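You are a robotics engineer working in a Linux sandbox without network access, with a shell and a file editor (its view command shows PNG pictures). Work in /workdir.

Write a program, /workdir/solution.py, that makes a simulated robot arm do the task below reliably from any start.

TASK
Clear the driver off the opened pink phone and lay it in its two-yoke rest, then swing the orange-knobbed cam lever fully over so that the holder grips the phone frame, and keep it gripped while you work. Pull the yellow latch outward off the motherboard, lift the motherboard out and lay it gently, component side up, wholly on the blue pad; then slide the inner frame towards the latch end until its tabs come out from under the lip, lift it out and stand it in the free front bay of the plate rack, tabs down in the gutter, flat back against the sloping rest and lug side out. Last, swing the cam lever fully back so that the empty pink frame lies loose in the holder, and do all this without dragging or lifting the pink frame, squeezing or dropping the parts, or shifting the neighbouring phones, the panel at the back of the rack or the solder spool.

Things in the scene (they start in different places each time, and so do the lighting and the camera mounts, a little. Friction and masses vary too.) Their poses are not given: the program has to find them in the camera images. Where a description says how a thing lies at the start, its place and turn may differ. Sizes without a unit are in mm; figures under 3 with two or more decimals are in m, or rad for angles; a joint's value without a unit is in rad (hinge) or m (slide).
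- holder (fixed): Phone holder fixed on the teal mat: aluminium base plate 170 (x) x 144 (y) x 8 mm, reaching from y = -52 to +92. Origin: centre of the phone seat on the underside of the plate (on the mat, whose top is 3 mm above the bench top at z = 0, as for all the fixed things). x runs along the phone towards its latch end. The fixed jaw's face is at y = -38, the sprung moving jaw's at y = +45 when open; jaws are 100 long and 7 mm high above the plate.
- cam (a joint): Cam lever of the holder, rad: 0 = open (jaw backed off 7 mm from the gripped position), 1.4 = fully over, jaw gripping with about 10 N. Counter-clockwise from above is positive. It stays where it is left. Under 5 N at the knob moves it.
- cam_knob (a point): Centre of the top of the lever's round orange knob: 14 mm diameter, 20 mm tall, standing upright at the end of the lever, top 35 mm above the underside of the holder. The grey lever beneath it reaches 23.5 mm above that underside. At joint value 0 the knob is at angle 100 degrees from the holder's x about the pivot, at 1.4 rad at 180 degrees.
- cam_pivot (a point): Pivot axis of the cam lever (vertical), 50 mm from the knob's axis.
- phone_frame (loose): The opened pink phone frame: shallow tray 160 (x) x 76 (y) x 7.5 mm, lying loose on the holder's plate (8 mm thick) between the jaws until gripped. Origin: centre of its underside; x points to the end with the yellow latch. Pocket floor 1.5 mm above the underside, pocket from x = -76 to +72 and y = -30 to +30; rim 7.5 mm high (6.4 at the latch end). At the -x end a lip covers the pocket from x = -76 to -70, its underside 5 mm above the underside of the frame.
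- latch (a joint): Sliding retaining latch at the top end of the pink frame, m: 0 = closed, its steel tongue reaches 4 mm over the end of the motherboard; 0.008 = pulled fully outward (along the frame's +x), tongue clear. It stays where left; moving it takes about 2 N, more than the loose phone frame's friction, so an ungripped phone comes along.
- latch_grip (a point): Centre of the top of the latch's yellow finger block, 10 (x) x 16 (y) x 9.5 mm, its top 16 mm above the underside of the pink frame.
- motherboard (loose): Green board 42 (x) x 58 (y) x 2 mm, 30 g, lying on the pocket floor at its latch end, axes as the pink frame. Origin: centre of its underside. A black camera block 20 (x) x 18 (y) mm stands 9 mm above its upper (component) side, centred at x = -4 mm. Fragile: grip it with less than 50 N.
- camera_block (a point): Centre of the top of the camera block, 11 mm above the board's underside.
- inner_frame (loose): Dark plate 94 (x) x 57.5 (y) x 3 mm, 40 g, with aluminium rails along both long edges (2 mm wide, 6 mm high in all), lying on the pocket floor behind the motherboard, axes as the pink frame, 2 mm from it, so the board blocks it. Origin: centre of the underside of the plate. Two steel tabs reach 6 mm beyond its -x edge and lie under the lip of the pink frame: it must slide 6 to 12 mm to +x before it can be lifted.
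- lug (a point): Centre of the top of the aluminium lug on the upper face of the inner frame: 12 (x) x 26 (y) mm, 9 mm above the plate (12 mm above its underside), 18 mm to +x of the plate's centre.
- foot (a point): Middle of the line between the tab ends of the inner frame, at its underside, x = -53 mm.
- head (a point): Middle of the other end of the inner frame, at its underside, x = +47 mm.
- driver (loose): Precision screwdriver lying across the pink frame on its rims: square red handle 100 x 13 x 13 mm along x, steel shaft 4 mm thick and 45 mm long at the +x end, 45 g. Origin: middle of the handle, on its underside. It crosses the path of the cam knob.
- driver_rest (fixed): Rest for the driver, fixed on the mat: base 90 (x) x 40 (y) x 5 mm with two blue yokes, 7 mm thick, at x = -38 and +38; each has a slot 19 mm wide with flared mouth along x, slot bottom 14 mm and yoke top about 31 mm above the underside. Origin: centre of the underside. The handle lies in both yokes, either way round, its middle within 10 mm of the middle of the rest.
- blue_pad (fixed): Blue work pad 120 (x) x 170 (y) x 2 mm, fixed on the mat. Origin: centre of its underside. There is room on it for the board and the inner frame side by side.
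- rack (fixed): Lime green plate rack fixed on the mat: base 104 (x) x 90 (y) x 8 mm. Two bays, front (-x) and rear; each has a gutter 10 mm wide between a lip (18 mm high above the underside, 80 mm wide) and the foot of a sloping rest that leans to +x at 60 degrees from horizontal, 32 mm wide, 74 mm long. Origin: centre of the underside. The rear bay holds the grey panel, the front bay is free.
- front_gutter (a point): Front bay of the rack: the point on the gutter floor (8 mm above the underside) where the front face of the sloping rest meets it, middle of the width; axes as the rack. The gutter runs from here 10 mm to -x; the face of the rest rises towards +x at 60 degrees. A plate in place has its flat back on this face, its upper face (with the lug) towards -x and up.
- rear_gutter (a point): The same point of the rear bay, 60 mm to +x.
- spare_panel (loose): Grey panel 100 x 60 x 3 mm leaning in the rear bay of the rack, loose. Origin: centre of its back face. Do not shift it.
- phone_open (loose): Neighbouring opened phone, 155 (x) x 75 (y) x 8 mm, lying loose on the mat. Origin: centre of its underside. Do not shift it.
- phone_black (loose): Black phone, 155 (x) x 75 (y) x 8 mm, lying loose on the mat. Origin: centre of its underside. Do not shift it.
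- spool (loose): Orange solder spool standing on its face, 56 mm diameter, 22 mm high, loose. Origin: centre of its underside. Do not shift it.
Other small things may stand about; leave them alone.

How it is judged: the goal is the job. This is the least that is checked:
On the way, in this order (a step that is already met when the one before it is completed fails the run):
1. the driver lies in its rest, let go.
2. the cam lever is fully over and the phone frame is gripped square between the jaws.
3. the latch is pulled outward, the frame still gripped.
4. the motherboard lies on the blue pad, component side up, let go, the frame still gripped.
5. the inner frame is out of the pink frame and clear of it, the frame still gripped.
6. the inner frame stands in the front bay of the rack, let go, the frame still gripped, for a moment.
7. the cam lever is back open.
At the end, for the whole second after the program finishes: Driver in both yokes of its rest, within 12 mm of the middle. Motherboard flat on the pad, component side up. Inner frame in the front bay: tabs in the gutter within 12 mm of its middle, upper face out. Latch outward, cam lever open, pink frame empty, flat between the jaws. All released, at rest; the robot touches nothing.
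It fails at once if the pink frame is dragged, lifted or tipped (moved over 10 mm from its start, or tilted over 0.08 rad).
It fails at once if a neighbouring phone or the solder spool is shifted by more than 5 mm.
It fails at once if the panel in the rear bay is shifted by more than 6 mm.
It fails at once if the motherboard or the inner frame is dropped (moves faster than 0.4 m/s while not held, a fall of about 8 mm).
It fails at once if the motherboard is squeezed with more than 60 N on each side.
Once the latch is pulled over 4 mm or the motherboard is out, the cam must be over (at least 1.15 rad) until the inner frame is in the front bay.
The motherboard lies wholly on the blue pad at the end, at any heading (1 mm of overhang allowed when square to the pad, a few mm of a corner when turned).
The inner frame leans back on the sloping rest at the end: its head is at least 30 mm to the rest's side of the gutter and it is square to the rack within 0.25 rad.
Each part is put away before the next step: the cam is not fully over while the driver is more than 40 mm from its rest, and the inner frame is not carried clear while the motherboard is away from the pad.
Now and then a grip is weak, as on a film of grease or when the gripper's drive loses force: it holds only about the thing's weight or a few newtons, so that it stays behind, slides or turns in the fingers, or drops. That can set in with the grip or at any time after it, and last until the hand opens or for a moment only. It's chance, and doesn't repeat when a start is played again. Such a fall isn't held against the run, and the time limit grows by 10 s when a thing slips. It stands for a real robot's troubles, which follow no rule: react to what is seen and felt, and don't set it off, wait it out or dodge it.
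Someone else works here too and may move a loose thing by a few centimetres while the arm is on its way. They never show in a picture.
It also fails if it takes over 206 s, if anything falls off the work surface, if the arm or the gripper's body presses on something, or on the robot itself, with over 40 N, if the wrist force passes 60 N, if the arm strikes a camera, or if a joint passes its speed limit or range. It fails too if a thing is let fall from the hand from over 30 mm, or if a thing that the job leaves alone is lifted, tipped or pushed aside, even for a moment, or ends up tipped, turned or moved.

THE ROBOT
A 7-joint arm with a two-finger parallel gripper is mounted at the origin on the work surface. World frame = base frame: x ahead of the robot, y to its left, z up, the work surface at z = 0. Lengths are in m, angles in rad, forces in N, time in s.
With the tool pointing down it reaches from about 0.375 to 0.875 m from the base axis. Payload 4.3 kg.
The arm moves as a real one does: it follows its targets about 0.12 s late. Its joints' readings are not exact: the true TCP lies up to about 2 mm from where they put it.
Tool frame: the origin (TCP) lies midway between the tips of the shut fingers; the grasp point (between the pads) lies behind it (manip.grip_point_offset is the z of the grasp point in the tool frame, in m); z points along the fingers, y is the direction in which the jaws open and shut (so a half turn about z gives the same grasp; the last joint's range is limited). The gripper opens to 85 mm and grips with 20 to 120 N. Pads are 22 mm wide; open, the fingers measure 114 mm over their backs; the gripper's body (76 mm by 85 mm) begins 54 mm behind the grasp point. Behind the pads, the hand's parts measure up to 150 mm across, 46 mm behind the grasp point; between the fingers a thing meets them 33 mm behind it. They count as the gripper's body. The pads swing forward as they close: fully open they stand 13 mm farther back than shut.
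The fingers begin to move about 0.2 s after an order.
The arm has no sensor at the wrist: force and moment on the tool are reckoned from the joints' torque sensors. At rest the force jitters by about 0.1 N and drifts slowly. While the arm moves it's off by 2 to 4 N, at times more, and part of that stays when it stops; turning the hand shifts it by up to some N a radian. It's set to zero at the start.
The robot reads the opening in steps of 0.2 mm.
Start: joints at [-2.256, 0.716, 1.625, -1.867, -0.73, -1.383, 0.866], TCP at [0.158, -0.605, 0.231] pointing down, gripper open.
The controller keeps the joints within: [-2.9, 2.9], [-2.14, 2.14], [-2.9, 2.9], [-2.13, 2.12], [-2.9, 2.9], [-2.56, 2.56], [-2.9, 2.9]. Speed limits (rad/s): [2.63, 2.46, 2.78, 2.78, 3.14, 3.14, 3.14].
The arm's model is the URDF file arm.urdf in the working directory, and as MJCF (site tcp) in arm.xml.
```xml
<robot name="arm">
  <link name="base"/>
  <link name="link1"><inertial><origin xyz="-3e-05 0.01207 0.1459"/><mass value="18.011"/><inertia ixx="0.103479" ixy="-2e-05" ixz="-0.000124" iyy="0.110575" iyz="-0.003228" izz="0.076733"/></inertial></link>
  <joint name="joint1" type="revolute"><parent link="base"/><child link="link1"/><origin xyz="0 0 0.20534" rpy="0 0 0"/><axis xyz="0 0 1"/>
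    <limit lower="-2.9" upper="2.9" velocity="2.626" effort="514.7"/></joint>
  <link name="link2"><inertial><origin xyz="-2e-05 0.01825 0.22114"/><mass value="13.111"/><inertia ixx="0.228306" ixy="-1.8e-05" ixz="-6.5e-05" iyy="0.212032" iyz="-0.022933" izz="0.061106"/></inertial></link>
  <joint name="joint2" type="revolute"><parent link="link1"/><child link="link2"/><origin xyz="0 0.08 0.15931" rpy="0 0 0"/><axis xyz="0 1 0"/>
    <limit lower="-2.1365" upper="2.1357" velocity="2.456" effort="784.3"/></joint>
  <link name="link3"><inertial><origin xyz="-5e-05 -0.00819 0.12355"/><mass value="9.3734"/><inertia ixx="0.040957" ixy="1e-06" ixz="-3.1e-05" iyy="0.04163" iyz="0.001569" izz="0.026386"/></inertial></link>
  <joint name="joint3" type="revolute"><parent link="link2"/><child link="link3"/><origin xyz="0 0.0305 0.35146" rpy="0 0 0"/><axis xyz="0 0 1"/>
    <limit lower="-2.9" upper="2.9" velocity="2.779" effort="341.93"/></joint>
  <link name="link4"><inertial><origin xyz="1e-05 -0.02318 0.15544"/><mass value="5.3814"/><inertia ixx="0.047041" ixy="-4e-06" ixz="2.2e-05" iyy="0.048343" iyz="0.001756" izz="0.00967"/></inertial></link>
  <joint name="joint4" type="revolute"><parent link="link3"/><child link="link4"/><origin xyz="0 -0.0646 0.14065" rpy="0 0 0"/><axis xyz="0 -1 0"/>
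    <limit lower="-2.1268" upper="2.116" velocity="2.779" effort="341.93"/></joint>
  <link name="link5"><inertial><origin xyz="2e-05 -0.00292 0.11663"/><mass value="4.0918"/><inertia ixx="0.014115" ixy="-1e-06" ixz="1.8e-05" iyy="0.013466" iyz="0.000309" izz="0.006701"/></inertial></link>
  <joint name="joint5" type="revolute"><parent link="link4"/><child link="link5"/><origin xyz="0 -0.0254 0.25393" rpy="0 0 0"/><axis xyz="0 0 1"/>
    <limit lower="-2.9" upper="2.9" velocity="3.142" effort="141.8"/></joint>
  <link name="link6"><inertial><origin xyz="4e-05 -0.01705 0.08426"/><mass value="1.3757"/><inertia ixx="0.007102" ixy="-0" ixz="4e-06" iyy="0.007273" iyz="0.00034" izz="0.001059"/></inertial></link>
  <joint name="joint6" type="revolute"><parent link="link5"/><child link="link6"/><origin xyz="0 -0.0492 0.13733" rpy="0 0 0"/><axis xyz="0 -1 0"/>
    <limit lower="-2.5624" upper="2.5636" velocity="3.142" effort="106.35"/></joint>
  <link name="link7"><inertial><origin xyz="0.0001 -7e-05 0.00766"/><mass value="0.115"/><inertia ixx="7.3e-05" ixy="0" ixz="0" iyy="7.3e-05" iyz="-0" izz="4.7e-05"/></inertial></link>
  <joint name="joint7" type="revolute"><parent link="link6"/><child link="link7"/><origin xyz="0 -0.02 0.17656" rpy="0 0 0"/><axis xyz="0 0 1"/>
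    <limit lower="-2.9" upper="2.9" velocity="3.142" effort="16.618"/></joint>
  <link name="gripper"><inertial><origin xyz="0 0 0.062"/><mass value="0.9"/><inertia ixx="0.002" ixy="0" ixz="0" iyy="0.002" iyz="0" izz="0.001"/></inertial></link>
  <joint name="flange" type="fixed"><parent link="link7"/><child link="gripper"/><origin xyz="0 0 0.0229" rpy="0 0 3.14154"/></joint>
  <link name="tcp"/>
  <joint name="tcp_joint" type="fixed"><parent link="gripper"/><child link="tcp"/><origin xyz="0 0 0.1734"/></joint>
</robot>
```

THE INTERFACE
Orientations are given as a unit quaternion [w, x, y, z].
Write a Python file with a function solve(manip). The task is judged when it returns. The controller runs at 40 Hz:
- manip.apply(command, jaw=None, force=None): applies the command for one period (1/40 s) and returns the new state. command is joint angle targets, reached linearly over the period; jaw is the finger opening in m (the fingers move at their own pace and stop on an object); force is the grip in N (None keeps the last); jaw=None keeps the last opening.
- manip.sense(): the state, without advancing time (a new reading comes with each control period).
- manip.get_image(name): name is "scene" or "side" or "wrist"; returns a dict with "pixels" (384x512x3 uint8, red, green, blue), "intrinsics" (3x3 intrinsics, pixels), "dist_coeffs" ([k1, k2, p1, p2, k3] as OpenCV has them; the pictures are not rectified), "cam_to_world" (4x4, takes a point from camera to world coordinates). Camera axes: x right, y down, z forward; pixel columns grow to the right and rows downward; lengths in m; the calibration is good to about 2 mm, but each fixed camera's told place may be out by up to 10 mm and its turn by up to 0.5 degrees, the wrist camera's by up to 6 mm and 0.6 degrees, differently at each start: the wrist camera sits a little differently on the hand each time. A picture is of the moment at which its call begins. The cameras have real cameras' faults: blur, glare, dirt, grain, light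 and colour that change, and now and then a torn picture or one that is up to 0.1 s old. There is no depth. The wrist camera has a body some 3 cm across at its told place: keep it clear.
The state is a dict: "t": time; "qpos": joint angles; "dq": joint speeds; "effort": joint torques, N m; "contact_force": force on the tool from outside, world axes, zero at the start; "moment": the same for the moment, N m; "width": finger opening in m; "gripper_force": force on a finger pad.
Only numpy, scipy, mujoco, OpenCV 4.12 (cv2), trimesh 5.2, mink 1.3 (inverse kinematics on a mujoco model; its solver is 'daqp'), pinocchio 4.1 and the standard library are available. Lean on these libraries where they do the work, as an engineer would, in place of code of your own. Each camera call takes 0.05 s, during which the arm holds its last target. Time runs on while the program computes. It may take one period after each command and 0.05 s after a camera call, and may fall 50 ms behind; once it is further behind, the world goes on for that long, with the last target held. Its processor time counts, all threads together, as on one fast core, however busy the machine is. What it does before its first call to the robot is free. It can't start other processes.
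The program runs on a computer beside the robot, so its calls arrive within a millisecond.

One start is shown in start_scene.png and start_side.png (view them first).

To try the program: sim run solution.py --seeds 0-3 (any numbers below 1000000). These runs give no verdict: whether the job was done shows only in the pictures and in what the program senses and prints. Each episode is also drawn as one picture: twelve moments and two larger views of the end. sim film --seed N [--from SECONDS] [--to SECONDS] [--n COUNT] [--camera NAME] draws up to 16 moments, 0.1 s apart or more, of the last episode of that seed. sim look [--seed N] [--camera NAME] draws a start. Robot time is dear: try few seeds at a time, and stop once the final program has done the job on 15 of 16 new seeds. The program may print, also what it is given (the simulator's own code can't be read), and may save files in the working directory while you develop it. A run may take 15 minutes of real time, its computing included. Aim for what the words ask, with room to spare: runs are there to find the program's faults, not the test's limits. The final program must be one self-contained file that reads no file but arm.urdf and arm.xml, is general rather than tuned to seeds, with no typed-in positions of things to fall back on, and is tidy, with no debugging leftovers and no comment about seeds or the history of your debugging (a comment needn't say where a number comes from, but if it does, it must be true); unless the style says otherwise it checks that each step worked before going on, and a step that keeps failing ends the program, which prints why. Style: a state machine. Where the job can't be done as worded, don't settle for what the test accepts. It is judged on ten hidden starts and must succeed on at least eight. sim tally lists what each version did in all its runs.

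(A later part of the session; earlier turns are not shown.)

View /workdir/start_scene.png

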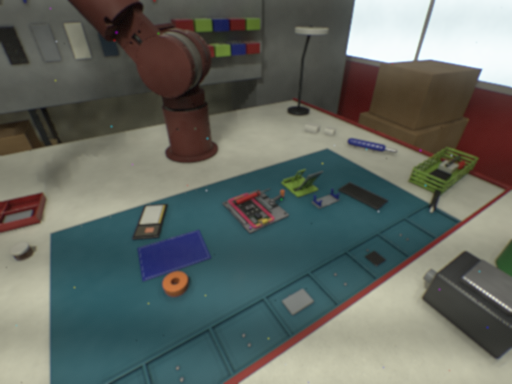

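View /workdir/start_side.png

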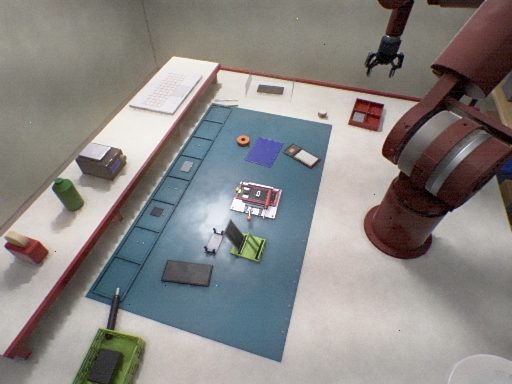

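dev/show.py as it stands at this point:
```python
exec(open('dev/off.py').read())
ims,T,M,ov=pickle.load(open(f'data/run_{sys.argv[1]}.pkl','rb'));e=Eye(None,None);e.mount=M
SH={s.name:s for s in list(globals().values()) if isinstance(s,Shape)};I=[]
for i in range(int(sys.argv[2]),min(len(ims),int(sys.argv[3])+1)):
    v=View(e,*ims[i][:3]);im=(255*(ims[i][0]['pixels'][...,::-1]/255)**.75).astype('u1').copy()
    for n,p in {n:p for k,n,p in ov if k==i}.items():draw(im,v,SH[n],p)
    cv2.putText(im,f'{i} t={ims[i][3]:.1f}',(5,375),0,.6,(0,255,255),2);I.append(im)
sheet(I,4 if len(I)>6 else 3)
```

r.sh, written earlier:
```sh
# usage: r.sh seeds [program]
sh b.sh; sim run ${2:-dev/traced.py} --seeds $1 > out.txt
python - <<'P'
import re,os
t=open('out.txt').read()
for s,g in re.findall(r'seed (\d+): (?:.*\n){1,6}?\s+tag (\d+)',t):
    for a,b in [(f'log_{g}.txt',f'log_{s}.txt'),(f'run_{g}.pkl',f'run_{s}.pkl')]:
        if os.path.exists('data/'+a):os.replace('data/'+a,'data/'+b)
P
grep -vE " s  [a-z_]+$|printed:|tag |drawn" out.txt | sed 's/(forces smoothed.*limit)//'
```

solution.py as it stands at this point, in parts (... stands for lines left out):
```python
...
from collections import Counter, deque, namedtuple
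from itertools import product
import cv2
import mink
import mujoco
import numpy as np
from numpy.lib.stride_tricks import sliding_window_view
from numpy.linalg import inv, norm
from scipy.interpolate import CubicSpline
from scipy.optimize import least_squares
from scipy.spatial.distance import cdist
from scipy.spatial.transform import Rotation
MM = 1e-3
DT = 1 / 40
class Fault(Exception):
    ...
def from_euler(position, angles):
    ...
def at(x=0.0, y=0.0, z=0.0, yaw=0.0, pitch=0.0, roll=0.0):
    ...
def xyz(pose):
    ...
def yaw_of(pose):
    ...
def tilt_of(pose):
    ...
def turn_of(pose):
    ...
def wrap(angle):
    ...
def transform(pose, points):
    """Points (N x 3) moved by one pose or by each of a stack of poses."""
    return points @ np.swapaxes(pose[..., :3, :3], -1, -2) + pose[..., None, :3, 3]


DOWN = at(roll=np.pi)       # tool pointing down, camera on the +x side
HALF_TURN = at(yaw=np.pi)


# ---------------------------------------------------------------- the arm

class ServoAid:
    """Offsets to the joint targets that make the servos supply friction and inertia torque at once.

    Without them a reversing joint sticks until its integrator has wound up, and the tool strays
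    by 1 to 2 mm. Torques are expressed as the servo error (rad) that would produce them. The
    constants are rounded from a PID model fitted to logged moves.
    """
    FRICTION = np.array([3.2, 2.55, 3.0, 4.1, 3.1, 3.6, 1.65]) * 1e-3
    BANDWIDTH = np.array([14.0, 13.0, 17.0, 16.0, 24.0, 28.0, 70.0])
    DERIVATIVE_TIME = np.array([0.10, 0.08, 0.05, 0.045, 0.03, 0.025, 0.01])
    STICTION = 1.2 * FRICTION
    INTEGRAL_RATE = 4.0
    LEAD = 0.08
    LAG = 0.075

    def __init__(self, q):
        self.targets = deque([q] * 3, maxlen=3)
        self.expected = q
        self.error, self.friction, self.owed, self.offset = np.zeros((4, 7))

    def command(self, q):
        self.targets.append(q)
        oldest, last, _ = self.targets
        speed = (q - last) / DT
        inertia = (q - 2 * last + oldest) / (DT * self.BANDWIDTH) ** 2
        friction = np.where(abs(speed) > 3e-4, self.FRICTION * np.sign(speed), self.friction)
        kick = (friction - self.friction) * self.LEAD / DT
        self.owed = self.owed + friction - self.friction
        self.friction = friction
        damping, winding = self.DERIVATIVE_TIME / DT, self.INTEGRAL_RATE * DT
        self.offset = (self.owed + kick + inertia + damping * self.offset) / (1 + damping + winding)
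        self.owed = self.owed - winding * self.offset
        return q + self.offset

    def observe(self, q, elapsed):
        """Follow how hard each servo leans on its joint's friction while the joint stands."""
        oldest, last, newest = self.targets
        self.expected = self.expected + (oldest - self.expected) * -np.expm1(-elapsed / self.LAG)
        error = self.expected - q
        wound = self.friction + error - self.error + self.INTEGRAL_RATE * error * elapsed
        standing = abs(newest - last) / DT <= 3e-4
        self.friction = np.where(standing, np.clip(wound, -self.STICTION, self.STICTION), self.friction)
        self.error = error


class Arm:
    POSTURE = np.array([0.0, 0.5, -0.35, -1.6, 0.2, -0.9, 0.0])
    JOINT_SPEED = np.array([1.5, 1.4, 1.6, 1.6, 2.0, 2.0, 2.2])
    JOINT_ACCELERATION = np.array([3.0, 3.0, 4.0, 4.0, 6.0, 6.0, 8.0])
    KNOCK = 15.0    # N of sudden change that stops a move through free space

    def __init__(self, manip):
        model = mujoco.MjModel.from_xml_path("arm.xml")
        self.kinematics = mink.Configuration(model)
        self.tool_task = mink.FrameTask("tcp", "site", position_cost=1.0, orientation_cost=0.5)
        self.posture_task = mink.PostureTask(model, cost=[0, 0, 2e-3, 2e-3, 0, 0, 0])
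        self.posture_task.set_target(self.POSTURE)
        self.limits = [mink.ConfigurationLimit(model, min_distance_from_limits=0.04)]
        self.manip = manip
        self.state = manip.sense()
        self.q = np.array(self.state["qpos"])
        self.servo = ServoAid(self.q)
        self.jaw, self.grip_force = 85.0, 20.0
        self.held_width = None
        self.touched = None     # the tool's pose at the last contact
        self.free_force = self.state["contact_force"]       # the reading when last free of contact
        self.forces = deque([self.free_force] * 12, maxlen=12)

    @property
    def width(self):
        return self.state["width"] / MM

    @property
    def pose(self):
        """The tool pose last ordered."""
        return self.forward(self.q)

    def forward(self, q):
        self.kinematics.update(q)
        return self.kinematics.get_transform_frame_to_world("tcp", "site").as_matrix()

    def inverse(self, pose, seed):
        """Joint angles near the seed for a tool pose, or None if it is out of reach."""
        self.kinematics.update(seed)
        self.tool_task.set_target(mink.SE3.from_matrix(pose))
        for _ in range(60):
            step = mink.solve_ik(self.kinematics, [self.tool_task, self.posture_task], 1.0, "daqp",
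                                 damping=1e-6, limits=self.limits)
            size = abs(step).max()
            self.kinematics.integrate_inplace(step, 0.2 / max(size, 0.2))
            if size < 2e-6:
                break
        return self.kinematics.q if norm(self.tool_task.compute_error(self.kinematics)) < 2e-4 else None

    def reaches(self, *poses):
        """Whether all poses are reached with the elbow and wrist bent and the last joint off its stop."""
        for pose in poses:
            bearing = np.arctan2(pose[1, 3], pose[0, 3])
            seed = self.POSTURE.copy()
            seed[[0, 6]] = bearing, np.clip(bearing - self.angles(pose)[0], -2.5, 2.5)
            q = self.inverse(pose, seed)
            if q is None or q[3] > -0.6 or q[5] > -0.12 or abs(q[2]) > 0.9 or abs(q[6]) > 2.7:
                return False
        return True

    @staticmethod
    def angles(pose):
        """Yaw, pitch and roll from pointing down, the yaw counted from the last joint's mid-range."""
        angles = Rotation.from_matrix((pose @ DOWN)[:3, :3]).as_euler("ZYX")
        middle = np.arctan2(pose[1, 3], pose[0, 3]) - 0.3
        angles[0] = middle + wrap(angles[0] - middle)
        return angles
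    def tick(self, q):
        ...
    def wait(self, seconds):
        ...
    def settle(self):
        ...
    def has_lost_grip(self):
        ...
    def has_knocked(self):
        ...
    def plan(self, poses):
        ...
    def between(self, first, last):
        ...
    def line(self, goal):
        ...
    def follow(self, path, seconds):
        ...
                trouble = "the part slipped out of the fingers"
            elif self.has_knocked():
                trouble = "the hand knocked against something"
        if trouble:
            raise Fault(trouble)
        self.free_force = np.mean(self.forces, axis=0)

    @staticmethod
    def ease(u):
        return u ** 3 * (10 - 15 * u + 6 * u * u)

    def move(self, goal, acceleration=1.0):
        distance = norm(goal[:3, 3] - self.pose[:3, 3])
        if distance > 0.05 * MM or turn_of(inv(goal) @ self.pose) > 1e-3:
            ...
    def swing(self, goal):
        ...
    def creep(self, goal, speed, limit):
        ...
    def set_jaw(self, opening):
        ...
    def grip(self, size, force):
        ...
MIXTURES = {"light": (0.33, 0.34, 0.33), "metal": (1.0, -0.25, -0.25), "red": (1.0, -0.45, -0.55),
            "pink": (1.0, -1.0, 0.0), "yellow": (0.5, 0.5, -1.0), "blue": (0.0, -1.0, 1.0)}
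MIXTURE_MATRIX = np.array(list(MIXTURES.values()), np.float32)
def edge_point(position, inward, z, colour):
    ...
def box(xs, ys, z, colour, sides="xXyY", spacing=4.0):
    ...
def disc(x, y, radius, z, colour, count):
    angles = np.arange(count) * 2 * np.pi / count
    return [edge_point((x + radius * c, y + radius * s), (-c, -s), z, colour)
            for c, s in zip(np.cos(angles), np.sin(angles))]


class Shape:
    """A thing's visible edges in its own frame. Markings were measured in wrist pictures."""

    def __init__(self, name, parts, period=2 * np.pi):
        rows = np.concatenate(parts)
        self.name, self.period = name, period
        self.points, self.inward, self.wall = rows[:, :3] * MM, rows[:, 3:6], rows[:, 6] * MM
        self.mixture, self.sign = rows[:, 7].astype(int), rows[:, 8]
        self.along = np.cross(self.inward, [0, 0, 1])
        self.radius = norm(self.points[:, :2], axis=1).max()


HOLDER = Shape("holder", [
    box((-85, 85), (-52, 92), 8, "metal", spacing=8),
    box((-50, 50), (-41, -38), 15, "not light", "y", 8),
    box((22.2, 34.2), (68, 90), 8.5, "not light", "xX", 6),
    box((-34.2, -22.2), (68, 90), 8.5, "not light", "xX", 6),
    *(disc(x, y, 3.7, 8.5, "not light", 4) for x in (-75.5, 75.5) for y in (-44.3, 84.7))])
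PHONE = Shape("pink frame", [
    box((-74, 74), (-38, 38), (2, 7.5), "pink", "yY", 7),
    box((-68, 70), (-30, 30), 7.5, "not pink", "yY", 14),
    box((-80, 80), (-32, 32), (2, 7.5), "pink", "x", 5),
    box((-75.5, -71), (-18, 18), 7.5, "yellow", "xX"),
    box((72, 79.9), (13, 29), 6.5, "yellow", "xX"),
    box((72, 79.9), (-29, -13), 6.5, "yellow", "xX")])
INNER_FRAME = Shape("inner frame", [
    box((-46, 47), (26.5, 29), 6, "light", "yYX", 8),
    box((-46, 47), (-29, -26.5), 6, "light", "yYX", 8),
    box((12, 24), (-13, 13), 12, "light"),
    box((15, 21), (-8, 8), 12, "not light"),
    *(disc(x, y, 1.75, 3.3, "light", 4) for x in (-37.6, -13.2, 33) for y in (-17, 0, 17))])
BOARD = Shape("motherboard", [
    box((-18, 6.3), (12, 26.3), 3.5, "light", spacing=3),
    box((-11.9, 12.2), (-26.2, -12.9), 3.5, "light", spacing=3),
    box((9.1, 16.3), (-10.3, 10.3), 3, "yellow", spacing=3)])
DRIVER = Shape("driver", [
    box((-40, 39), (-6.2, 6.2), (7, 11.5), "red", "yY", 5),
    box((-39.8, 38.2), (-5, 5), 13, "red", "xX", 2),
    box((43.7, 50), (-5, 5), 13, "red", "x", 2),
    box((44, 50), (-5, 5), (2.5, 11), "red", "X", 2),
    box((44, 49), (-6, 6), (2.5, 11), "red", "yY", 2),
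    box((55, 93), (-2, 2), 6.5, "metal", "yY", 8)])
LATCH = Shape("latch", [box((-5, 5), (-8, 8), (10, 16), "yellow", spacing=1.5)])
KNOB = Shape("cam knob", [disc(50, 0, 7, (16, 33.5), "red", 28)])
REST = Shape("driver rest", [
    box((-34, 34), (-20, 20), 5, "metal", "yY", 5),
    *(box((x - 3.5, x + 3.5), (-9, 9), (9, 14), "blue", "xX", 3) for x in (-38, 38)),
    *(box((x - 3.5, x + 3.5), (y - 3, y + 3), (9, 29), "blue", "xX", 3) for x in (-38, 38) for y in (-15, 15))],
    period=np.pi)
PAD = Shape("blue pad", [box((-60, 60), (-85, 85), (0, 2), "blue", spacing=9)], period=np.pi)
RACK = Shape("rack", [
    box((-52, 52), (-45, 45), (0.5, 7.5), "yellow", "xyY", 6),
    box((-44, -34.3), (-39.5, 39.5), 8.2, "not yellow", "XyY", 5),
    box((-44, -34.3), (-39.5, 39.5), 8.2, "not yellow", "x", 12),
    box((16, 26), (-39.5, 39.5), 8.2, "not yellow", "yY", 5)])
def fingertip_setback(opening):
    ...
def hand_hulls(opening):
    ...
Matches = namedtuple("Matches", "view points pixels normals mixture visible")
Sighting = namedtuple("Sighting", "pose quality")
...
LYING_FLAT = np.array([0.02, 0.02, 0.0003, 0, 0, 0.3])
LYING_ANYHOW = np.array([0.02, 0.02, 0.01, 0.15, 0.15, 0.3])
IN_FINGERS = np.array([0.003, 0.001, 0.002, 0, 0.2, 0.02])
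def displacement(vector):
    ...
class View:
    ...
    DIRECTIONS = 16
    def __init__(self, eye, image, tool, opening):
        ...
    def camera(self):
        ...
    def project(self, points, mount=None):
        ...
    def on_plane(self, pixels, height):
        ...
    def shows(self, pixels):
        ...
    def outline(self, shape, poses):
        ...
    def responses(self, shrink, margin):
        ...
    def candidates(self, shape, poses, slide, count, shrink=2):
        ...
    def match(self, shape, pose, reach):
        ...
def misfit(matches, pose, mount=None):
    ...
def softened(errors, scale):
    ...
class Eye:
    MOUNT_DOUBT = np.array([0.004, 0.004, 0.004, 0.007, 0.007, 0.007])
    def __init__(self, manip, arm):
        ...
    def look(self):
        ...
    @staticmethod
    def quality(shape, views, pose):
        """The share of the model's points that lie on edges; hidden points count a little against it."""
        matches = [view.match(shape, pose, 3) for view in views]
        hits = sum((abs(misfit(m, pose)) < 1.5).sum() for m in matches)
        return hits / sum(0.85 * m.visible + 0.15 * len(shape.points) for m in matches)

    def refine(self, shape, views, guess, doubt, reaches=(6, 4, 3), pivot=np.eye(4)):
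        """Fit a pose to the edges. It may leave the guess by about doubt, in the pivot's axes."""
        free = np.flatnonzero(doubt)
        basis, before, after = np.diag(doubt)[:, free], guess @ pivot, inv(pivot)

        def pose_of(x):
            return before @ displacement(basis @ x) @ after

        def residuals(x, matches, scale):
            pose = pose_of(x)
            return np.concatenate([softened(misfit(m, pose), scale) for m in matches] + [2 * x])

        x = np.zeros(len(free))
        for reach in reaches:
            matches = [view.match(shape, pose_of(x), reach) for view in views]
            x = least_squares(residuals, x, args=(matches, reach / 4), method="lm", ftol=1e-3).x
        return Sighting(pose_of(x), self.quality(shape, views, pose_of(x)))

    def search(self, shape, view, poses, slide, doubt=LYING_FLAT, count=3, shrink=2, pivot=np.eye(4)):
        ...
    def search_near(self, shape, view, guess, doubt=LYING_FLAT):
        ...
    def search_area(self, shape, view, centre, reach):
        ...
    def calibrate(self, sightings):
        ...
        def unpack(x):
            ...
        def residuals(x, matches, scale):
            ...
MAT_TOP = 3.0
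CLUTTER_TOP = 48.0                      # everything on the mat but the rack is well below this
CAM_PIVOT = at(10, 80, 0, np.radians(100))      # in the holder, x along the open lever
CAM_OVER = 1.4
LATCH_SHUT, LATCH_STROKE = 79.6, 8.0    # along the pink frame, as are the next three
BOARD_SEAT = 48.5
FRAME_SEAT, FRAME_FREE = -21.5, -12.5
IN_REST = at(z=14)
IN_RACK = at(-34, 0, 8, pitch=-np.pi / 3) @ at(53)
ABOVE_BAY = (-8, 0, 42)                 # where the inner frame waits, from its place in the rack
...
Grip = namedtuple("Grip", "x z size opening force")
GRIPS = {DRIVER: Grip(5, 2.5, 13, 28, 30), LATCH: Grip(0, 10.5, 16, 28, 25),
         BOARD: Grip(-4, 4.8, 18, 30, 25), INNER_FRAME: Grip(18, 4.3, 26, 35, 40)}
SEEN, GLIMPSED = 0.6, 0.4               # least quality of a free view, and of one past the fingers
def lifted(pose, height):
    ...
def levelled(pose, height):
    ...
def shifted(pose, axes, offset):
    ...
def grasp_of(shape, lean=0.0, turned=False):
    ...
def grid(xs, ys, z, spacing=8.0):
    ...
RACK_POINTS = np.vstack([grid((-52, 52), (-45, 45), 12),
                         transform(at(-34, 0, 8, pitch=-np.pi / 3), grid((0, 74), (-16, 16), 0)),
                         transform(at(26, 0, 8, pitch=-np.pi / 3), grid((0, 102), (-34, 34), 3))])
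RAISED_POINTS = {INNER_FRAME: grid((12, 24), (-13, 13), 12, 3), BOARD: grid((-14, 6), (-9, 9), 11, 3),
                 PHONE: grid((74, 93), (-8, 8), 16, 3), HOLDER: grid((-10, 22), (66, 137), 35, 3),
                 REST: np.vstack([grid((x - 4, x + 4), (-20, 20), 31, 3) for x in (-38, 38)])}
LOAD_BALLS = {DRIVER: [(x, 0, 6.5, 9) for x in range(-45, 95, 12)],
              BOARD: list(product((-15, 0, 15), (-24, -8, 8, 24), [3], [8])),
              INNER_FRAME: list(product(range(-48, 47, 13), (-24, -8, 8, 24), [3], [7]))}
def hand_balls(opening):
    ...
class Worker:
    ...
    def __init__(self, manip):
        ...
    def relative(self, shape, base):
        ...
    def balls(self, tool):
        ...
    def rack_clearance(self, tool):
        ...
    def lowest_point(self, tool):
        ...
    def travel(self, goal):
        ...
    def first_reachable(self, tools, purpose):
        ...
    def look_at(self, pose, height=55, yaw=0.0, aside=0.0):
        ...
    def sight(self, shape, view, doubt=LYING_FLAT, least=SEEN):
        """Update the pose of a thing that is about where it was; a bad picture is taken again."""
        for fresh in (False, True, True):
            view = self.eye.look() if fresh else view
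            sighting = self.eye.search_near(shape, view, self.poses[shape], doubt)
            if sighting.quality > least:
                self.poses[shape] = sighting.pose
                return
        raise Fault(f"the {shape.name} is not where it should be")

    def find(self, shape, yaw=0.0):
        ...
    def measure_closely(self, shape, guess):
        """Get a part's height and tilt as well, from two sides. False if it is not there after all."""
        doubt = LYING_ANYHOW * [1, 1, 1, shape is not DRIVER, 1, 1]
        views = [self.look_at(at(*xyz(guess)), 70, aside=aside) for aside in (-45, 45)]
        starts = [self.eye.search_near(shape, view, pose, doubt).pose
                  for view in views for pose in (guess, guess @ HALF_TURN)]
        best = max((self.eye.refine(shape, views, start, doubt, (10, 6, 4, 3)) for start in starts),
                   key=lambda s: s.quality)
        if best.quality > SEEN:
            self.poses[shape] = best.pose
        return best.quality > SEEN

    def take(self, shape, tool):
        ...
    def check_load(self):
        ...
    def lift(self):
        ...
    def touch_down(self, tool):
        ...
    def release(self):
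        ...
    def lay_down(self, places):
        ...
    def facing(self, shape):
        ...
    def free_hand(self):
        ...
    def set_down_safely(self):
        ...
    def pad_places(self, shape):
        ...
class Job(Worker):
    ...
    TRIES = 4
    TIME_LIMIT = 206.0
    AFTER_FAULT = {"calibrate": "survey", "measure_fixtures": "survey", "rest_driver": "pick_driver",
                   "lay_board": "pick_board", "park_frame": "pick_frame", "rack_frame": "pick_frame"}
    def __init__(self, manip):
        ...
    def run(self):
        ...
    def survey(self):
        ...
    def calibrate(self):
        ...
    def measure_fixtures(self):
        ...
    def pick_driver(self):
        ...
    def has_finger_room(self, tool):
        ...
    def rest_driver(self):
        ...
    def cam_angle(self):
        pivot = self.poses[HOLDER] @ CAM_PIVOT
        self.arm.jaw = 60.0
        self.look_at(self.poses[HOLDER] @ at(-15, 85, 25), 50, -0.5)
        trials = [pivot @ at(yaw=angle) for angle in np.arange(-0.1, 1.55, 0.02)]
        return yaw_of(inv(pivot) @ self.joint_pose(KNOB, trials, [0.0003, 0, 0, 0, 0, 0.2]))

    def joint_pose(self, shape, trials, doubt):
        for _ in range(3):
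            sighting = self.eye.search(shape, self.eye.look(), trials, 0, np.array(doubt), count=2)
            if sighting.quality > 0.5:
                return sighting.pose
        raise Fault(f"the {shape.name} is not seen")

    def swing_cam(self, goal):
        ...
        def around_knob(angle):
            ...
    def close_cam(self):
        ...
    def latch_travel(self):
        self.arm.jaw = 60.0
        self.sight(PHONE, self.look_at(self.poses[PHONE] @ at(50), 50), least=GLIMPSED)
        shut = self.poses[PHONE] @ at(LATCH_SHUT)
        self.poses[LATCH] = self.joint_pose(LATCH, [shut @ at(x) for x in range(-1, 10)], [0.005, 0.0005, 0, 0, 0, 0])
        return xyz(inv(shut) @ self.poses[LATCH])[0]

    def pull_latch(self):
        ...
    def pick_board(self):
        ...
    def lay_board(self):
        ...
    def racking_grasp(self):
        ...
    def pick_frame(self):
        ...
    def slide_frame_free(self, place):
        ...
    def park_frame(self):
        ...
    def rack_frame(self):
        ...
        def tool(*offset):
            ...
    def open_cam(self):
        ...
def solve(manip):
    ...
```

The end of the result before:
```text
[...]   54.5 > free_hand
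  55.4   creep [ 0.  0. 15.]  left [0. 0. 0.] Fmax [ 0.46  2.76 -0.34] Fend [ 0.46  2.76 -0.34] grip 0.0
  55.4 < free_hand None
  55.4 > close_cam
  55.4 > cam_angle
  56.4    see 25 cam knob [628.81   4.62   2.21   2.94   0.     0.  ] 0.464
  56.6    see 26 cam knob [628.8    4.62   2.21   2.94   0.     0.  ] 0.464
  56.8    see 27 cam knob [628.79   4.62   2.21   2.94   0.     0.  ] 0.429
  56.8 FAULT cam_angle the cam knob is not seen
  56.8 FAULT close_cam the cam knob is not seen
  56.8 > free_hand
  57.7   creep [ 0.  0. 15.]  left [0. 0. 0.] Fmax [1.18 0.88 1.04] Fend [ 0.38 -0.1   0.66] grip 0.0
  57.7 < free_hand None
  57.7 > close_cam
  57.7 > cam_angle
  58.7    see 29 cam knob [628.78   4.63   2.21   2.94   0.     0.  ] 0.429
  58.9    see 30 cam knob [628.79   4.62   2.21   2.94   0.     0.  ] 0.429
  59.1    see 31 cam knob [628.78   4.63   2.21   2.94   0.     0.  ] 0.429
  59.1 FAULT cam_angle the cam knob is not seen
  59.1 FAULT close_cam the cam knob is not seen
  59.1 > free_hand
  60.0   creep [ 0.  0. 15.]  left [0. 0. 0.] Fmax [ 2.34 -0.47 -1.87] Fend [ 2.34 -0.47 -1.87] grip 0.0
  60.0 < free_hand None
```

```bash
cd /workdir; python dev/show.py 0 10 17; python -c "
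import pickle,cv2,numpy as np
I=pickle.load(open('data/run_0.pkl','rb'))[0]
cv2.imwrite('m2.png',np.hstack([cv2.resize(I[i][0]['pixels'][60:300,130:380,::-1],None,fx=3,fy=3,interpolation=2) for i in (15,17)]))"
```

View /workdir/m.png

View /workdir/m2.png

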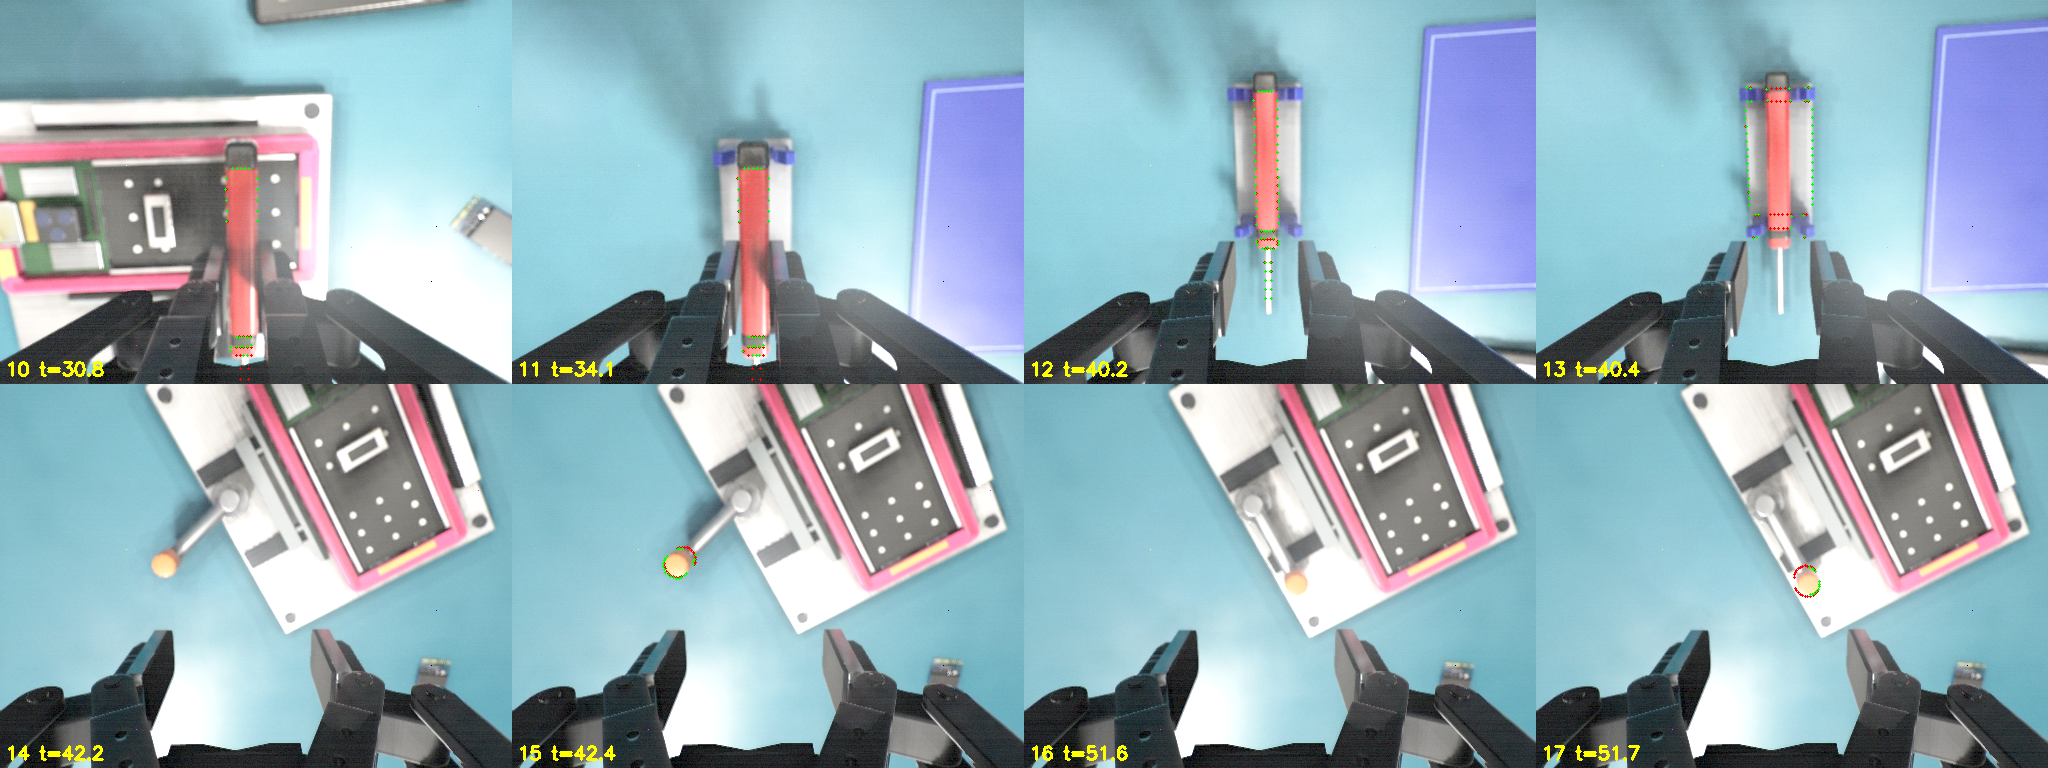

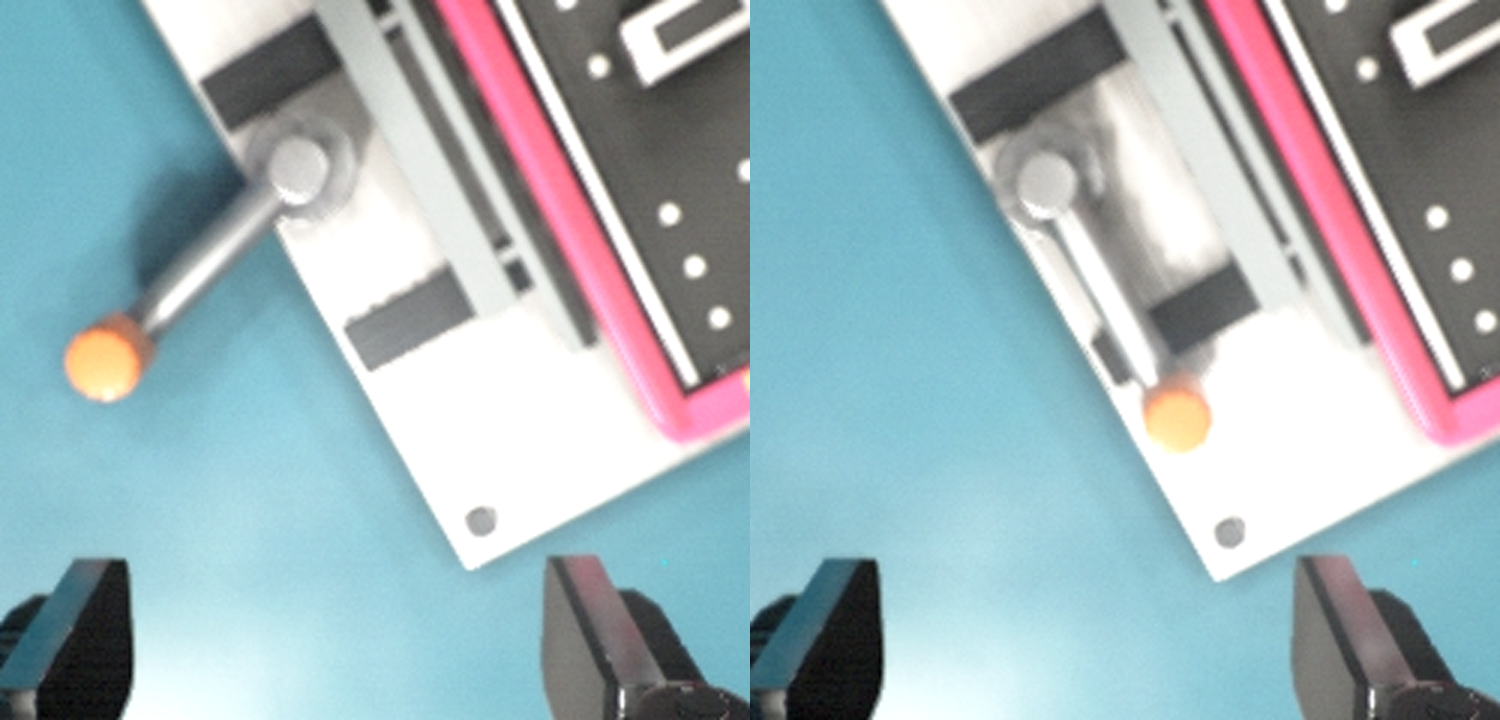

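```bash
cd /workdir; python - <<'E'
exec(open('dev/ed.py').read())
edit(V,("period=2 * np.pi):","period=2 * np.pi, tolerance=1.5):"),("        self.name, self.period = name, period\n","        self.name, self.period = name, period\n        self.tolerance = tolerance      # pixels by which glare may shift an edge\n"),
('"yellow", spacing=1.5)])','"yellow", spacing=1.5)], tolerance=2.5)'),('disc(50, 0, 7, (16, 33.5), "red", 28)])','disc(50, 0, 6.5, (29, 33.5), "red", 28)], tolerance=3)'),
("view.match(shape, pose, 3) for view in views]","view.match(shape, pose, 2 * shape.tolerance) for view in views]"),("pose)) < 1.5)","pose)) < shape.tolerance)"),
("reaches=(6, 4, 3)","reaches=(4, 3, 2)"),("        for reach in reaches:","        for reach in np.multiply(reaches, shape.tolerance):"),("(matches, reach / 4)","(matches, reach / 3)"))
edit(J,("(10, 6, 4, 3)","(7, 4, 3, 2)"),("        self.look_at(self.poses[HOLDER] @ at(-15","        view = self.look_at(self.poses[HOLDER] @ at(-15"),("joint_pose(KNOB, trials","joint_pose(KNOB, view, trials"),
("joint_pose(self, shape, trials, doubt):\n        for _ in range(3):\n            sighting = self.eye.search(shape, self.eye.look(), trials","joint_pose(self, shape, view, trials, doubt):\n        for picture in self.eye.retakes(view):\n            sighting = self.eye.search(shape, picture, trials"),
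("        for fresh in (False, True, True):\n            view = self.eye.look() if fresh else view\n            sighting = self.eye.search_near(shape, view,","        for picture in self.eye.retakes(view):\n            sighting = self.eye.search_near(shape, picture,"),
("        self.sight(PHONE, self.look_at(self.poses[PHONE] @ at(50), 50), least=GLIMPSED)","        view = self.look_at(self.poses[PHONE] @ at(50), 50)\n        self.sight(PHONE, view, least=GLIMPSED)"),
("        self.poses[LATCH] = self.joint_pose(LATCH, [shut @ at(x) for x in range(-1, 10)], [","        trials = [shut @ at(x) for x in range(-1, 10)]\n        self.poses[LATCH] = self.joint_pose(LATCH, view, trials, ["),
("; a bad picture is taken again.","."))
edit(V,("    @staticmethod\n    def quality",'''    def retakes(self, view):
        """The view, then fresh ones from the same place, in case it was a bad picture."""
        yield view
        for _ in range(2):
            yield self.look()

    @staticmethod
    def quality'''))
E
sh r.sh 0; sed -n '/> close_cam/,$p' data/log_0.txt
```

```text
seed 0: ran (110.57 s, 3.02 s of it while the program computed)
  peaks : {'wrist_N': 29.38, 'joint_speed': 0.69}
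    The job is done.
1 run
  40.1 > close_cam
  40.1 > cam_angle
  41.9    see 14 cam knob [628.67   5.19   2.19   1.64   0.     0.  ] 1.0
  41.9 < cam_angle 0.086
  44.4   creep [  0.   0. -13.]  left [0. 0. 0.] Fmax [-1.13 -1.86 -1.07] Fend [-0.99 -1.6  -0.96] grip 0.0
  48.5   creep [-0.78 -4.43 -0.  ]  left [ 0.  0. -0.] Fmax [ 4.82  3.12 -4.8 ] Fend [ 4.7   3.31 -4.72] grip 4.761
  49.8 > cam_angle
  50.9    see 15 cam knob [628.61   4.66   2.19   2.95   0.     0.  ] 1.0
  50.9 < cam_angle 1.402
  52.5    see 16 holder [603.55 -71.88   2.28  -0.19   0.     0.  ] 0.833
  52.5    see 16 pink frame [604.14 -71.93  10.22  -0.19   0.     0.  ] 0.964
  52.5 < close_cam pull_latch
  52.5 RES close_cam [0.59 0.07 7.94 0.   0.   0.  ]
  52.5 > pull_latch
  52.5 > latch_travel
  53.5    see 17 pink frame [603.96 -71.84  10.22  -0.19   0.     0.  ] 0.905
  53.6    see 17 latch [682.21 -86.95  10.22  -0.19   0.     0.  ] 1.0
  53.6 < latch_travel 0.096
  55.2    see 18 latch [681.92 -87.11  10.22  -0.25   0.     0.  ] 1.0
  56.5   creep [  0.  -0. -14.]  left [ 0. -0.  0.] Fmax [ 0.96 -1.89 -0.2 ] Fend [ 0.96 -1.89 -0.2 ] grip 0.0
  57.0   grip 14.744 force 24.668 peak 24.69 dF [-1.91 -4.73  6.77]
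  58.8   creep [ 7.96 -1.54  0.  ]  left [ 0.01 -0.    0.  ] Fmax [-1.21  2.54 22.82] Fend [-1.22  2.79 22.26] grip 26.821
  59.9 > latch_travel
  61.0    see 19 pink frame [604.03 -71.85  10.23  -0.19   0.     0.  ] 0.885
  61.0    see 19 latch [689.34 -88.34  10.23  -0.19   0.     0.  ] 1.0
  61.0 < latch_travel 7.286
  61.0 < pull_latch pick_board
  61.0 > pick_board
  61.9    see 20 motherboard [651.73 -81.1   11.75  -0.19   0.     0.  ] 1.0
  63.4    see 21 motherboard [651.5  -80.77  11.76  -0.2    0.     0.  ] 0.937
  64.7   creep [  0.  -0. -14.]  left [ 0. -0.  0.] Fmax [-0.1  -1.64  0.99] Fend [-0.27 -0.69 -0.29] grip 0.0
  65.2   grip 17.072 force 27.026 peak 27.094 dF [-1.12  0.03 13.  ]
  66.4   creep [ 0.  0. 12.]  left [ 0. -0.  0.] Fmax [  2.26  -0.82 -15.23] Fend [  1.97  -0.41 -14.03] grip 25.632
  66.6    inhand 22 motherboard [-0.14  0.37  0.54  0.    0.03  0.  ] 0.848
  66.6 < pick_board lay_board
  66.6 > lay_board
  69.8    inhand 23 motherboard [0.12 0.48 0.86 0.   0.03 0.  ] 0.848
  71.1   creep [-0.   0.  -5.5]  left [-0.  0.  0.] Fmax [-1.18 -1.99 -0.14] Fend [-0.62 -1.43 -0.42] grip 25.634
  72.8   creep [-0.   0.  -6.5] contact left [-0.    0.   -2.67] Fmax [ 0.68  0.47 13.04] Fend [ 0.5  -0.52 -0.07] grip 25.661
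  73.8   creep [ 0.  0. 12.]  left [-0.  0.  0.] Fmax [-1.14 -1.07 -1.28] Fend [-0.95  0.6  -0.09] grip 0.0
  75.3    see 24 motherboard [ 456.02 -302.82    4.73    0.04    0.      0.  ] 1.0
  75.3 < lay_board pick_frame
  75.3 RES lay_board [ 0.81 31.95  1.72  0.    0.    0.  ]
  75.3 > pick_frame
  77.2    see 25 inner frame [583.58 -68.34  11.74  -0.19   0.     0.  ] 1.0
  79.7    see 26 inner frame [582.7  -68.14  11.77  -0.19   0.     0.  ] 0.77
  81.1   creep [  0.02  -0.   -14.  ]  left [ 0.02 -0.   -0.  ] Fmax [-0.99  0.54 -1.17] Fend [-1.18  0.02 -0.76] grip 0.0
  81.6   grip 23.862 force 39.054 peak 39.054 dF [-1.22  0.92  3.98]
  81.9   creep [0.  0.  0.7]  left [ 0.02 -0.   -0.  ] Fmax [ 1.05  0.05 -4.22] Fend [ 0.95  0.12 -3.89] grip 39.212
  83.3   creep [ 8.18 -1.14  0.  ]  left [ 0.02 -0.   -0.  ] Fmax [ 0.53 -1.24  0.22] Fend [ 0.91 -0.75  0.13] grip 39.212
  83.4    see 27 inner frame [591.54 -69.23  12.5   -0.18  -0.    -0.  ] 0.621
  84.6   creep [ 0.  0. 12.]  left [ 0.02 -0.   -0.  ] Fmax [-0.03  0.9  -1.62] Fend [-0.64  0.63 -0.23] grip 39.213
  84.8    inhand 28 inner frame [-0.35  0.35  1.06  0.01  0.02  0.01] 0.746
  84.8 < pick_frame rack_frame
  84.8 > rack_frame
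  87.9    inhand 29 inner frame [ 0.4   0.29  1.15  0.01 -0.    0.  ] 0.78
  89.8   creep [ -0.   -0.  -11.5]  left [-0. -0.  0.] Fmax [ 0.51 -0.65  1.37] Fend [ 0.8  -0.01 -0.42] grip 39.25
  91.6   creep [-0.  -0.  -6.5] contact left [-0.   -0.   -1.97] Fmax [-0.5  -0.02  3.04] Fend [-1.09 -0.29  0.78] grip 39.261
  92.0   creep [0.  0.  0.7]  left [-0. -0.  0.] Fmax [-0.14 -0.24 -1.29] Fend [ 0.02  0.2  -1.18] grip 39.257
  94.0   creep [5.89 1.14 0.  ] contact left [0.9  0.17 0.  ] Fmax [-3.97 -0.9   3.78] Fend [ 0.46 -0.89  0.28] grip 39.253
  95.4   creep [-7.85 -1.52 10.  ]  left [-0. -0.  0.] Fmax [ 0.35  1.75 -0.27] Fend [-0.58 -0.04 -0.61] grip 0.0
  96.5    see 30 inner frame [524.16 310.07  56.59   0.2   -1.04   0.  ] 0.922
  96.5 < rack_frame open_cam
  96.5 RES rack_frame [-0.24 -0.31 -0.24  0.    0.01  0.01]
  96.5 > open_cam
  96.5 > cam_angle
  98.4    see 31 cam knob [628.56   4.75   2.28   2.95   0.     0.  ] 1.0
  98.4 < cam_angle 1.401
 100.8   creep [  0.   0. -13.]  left [ 0.  0. -0.] Fmax [-1.09  1.46  0.17] Fend [-0.88  1.05  0.35] grip 0.0
 105.2   creep [ 4.5  -0.15  0.  ] contact left [ 1.   -0.03  0.  ] Fmax [-5.12 -3.76  4.26] Fend [-5.02 -1.4   4.89] grip 4.772
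 106.4 > cam_angle
 107.8    see 32 cam knob [628.66   5.22   2.28   1.56   0.     0.  ] 1.0
 107.8 < cam_angle 0.006
 109.3    see 33 pink frame [604.31 -71.96  10.3   -0.19   0.     0.  ] 0.963
 109.3 < open_cam done
 109.3 RES open_cam [0.76 0.06 8.02 0.   0.   0.  ]
```

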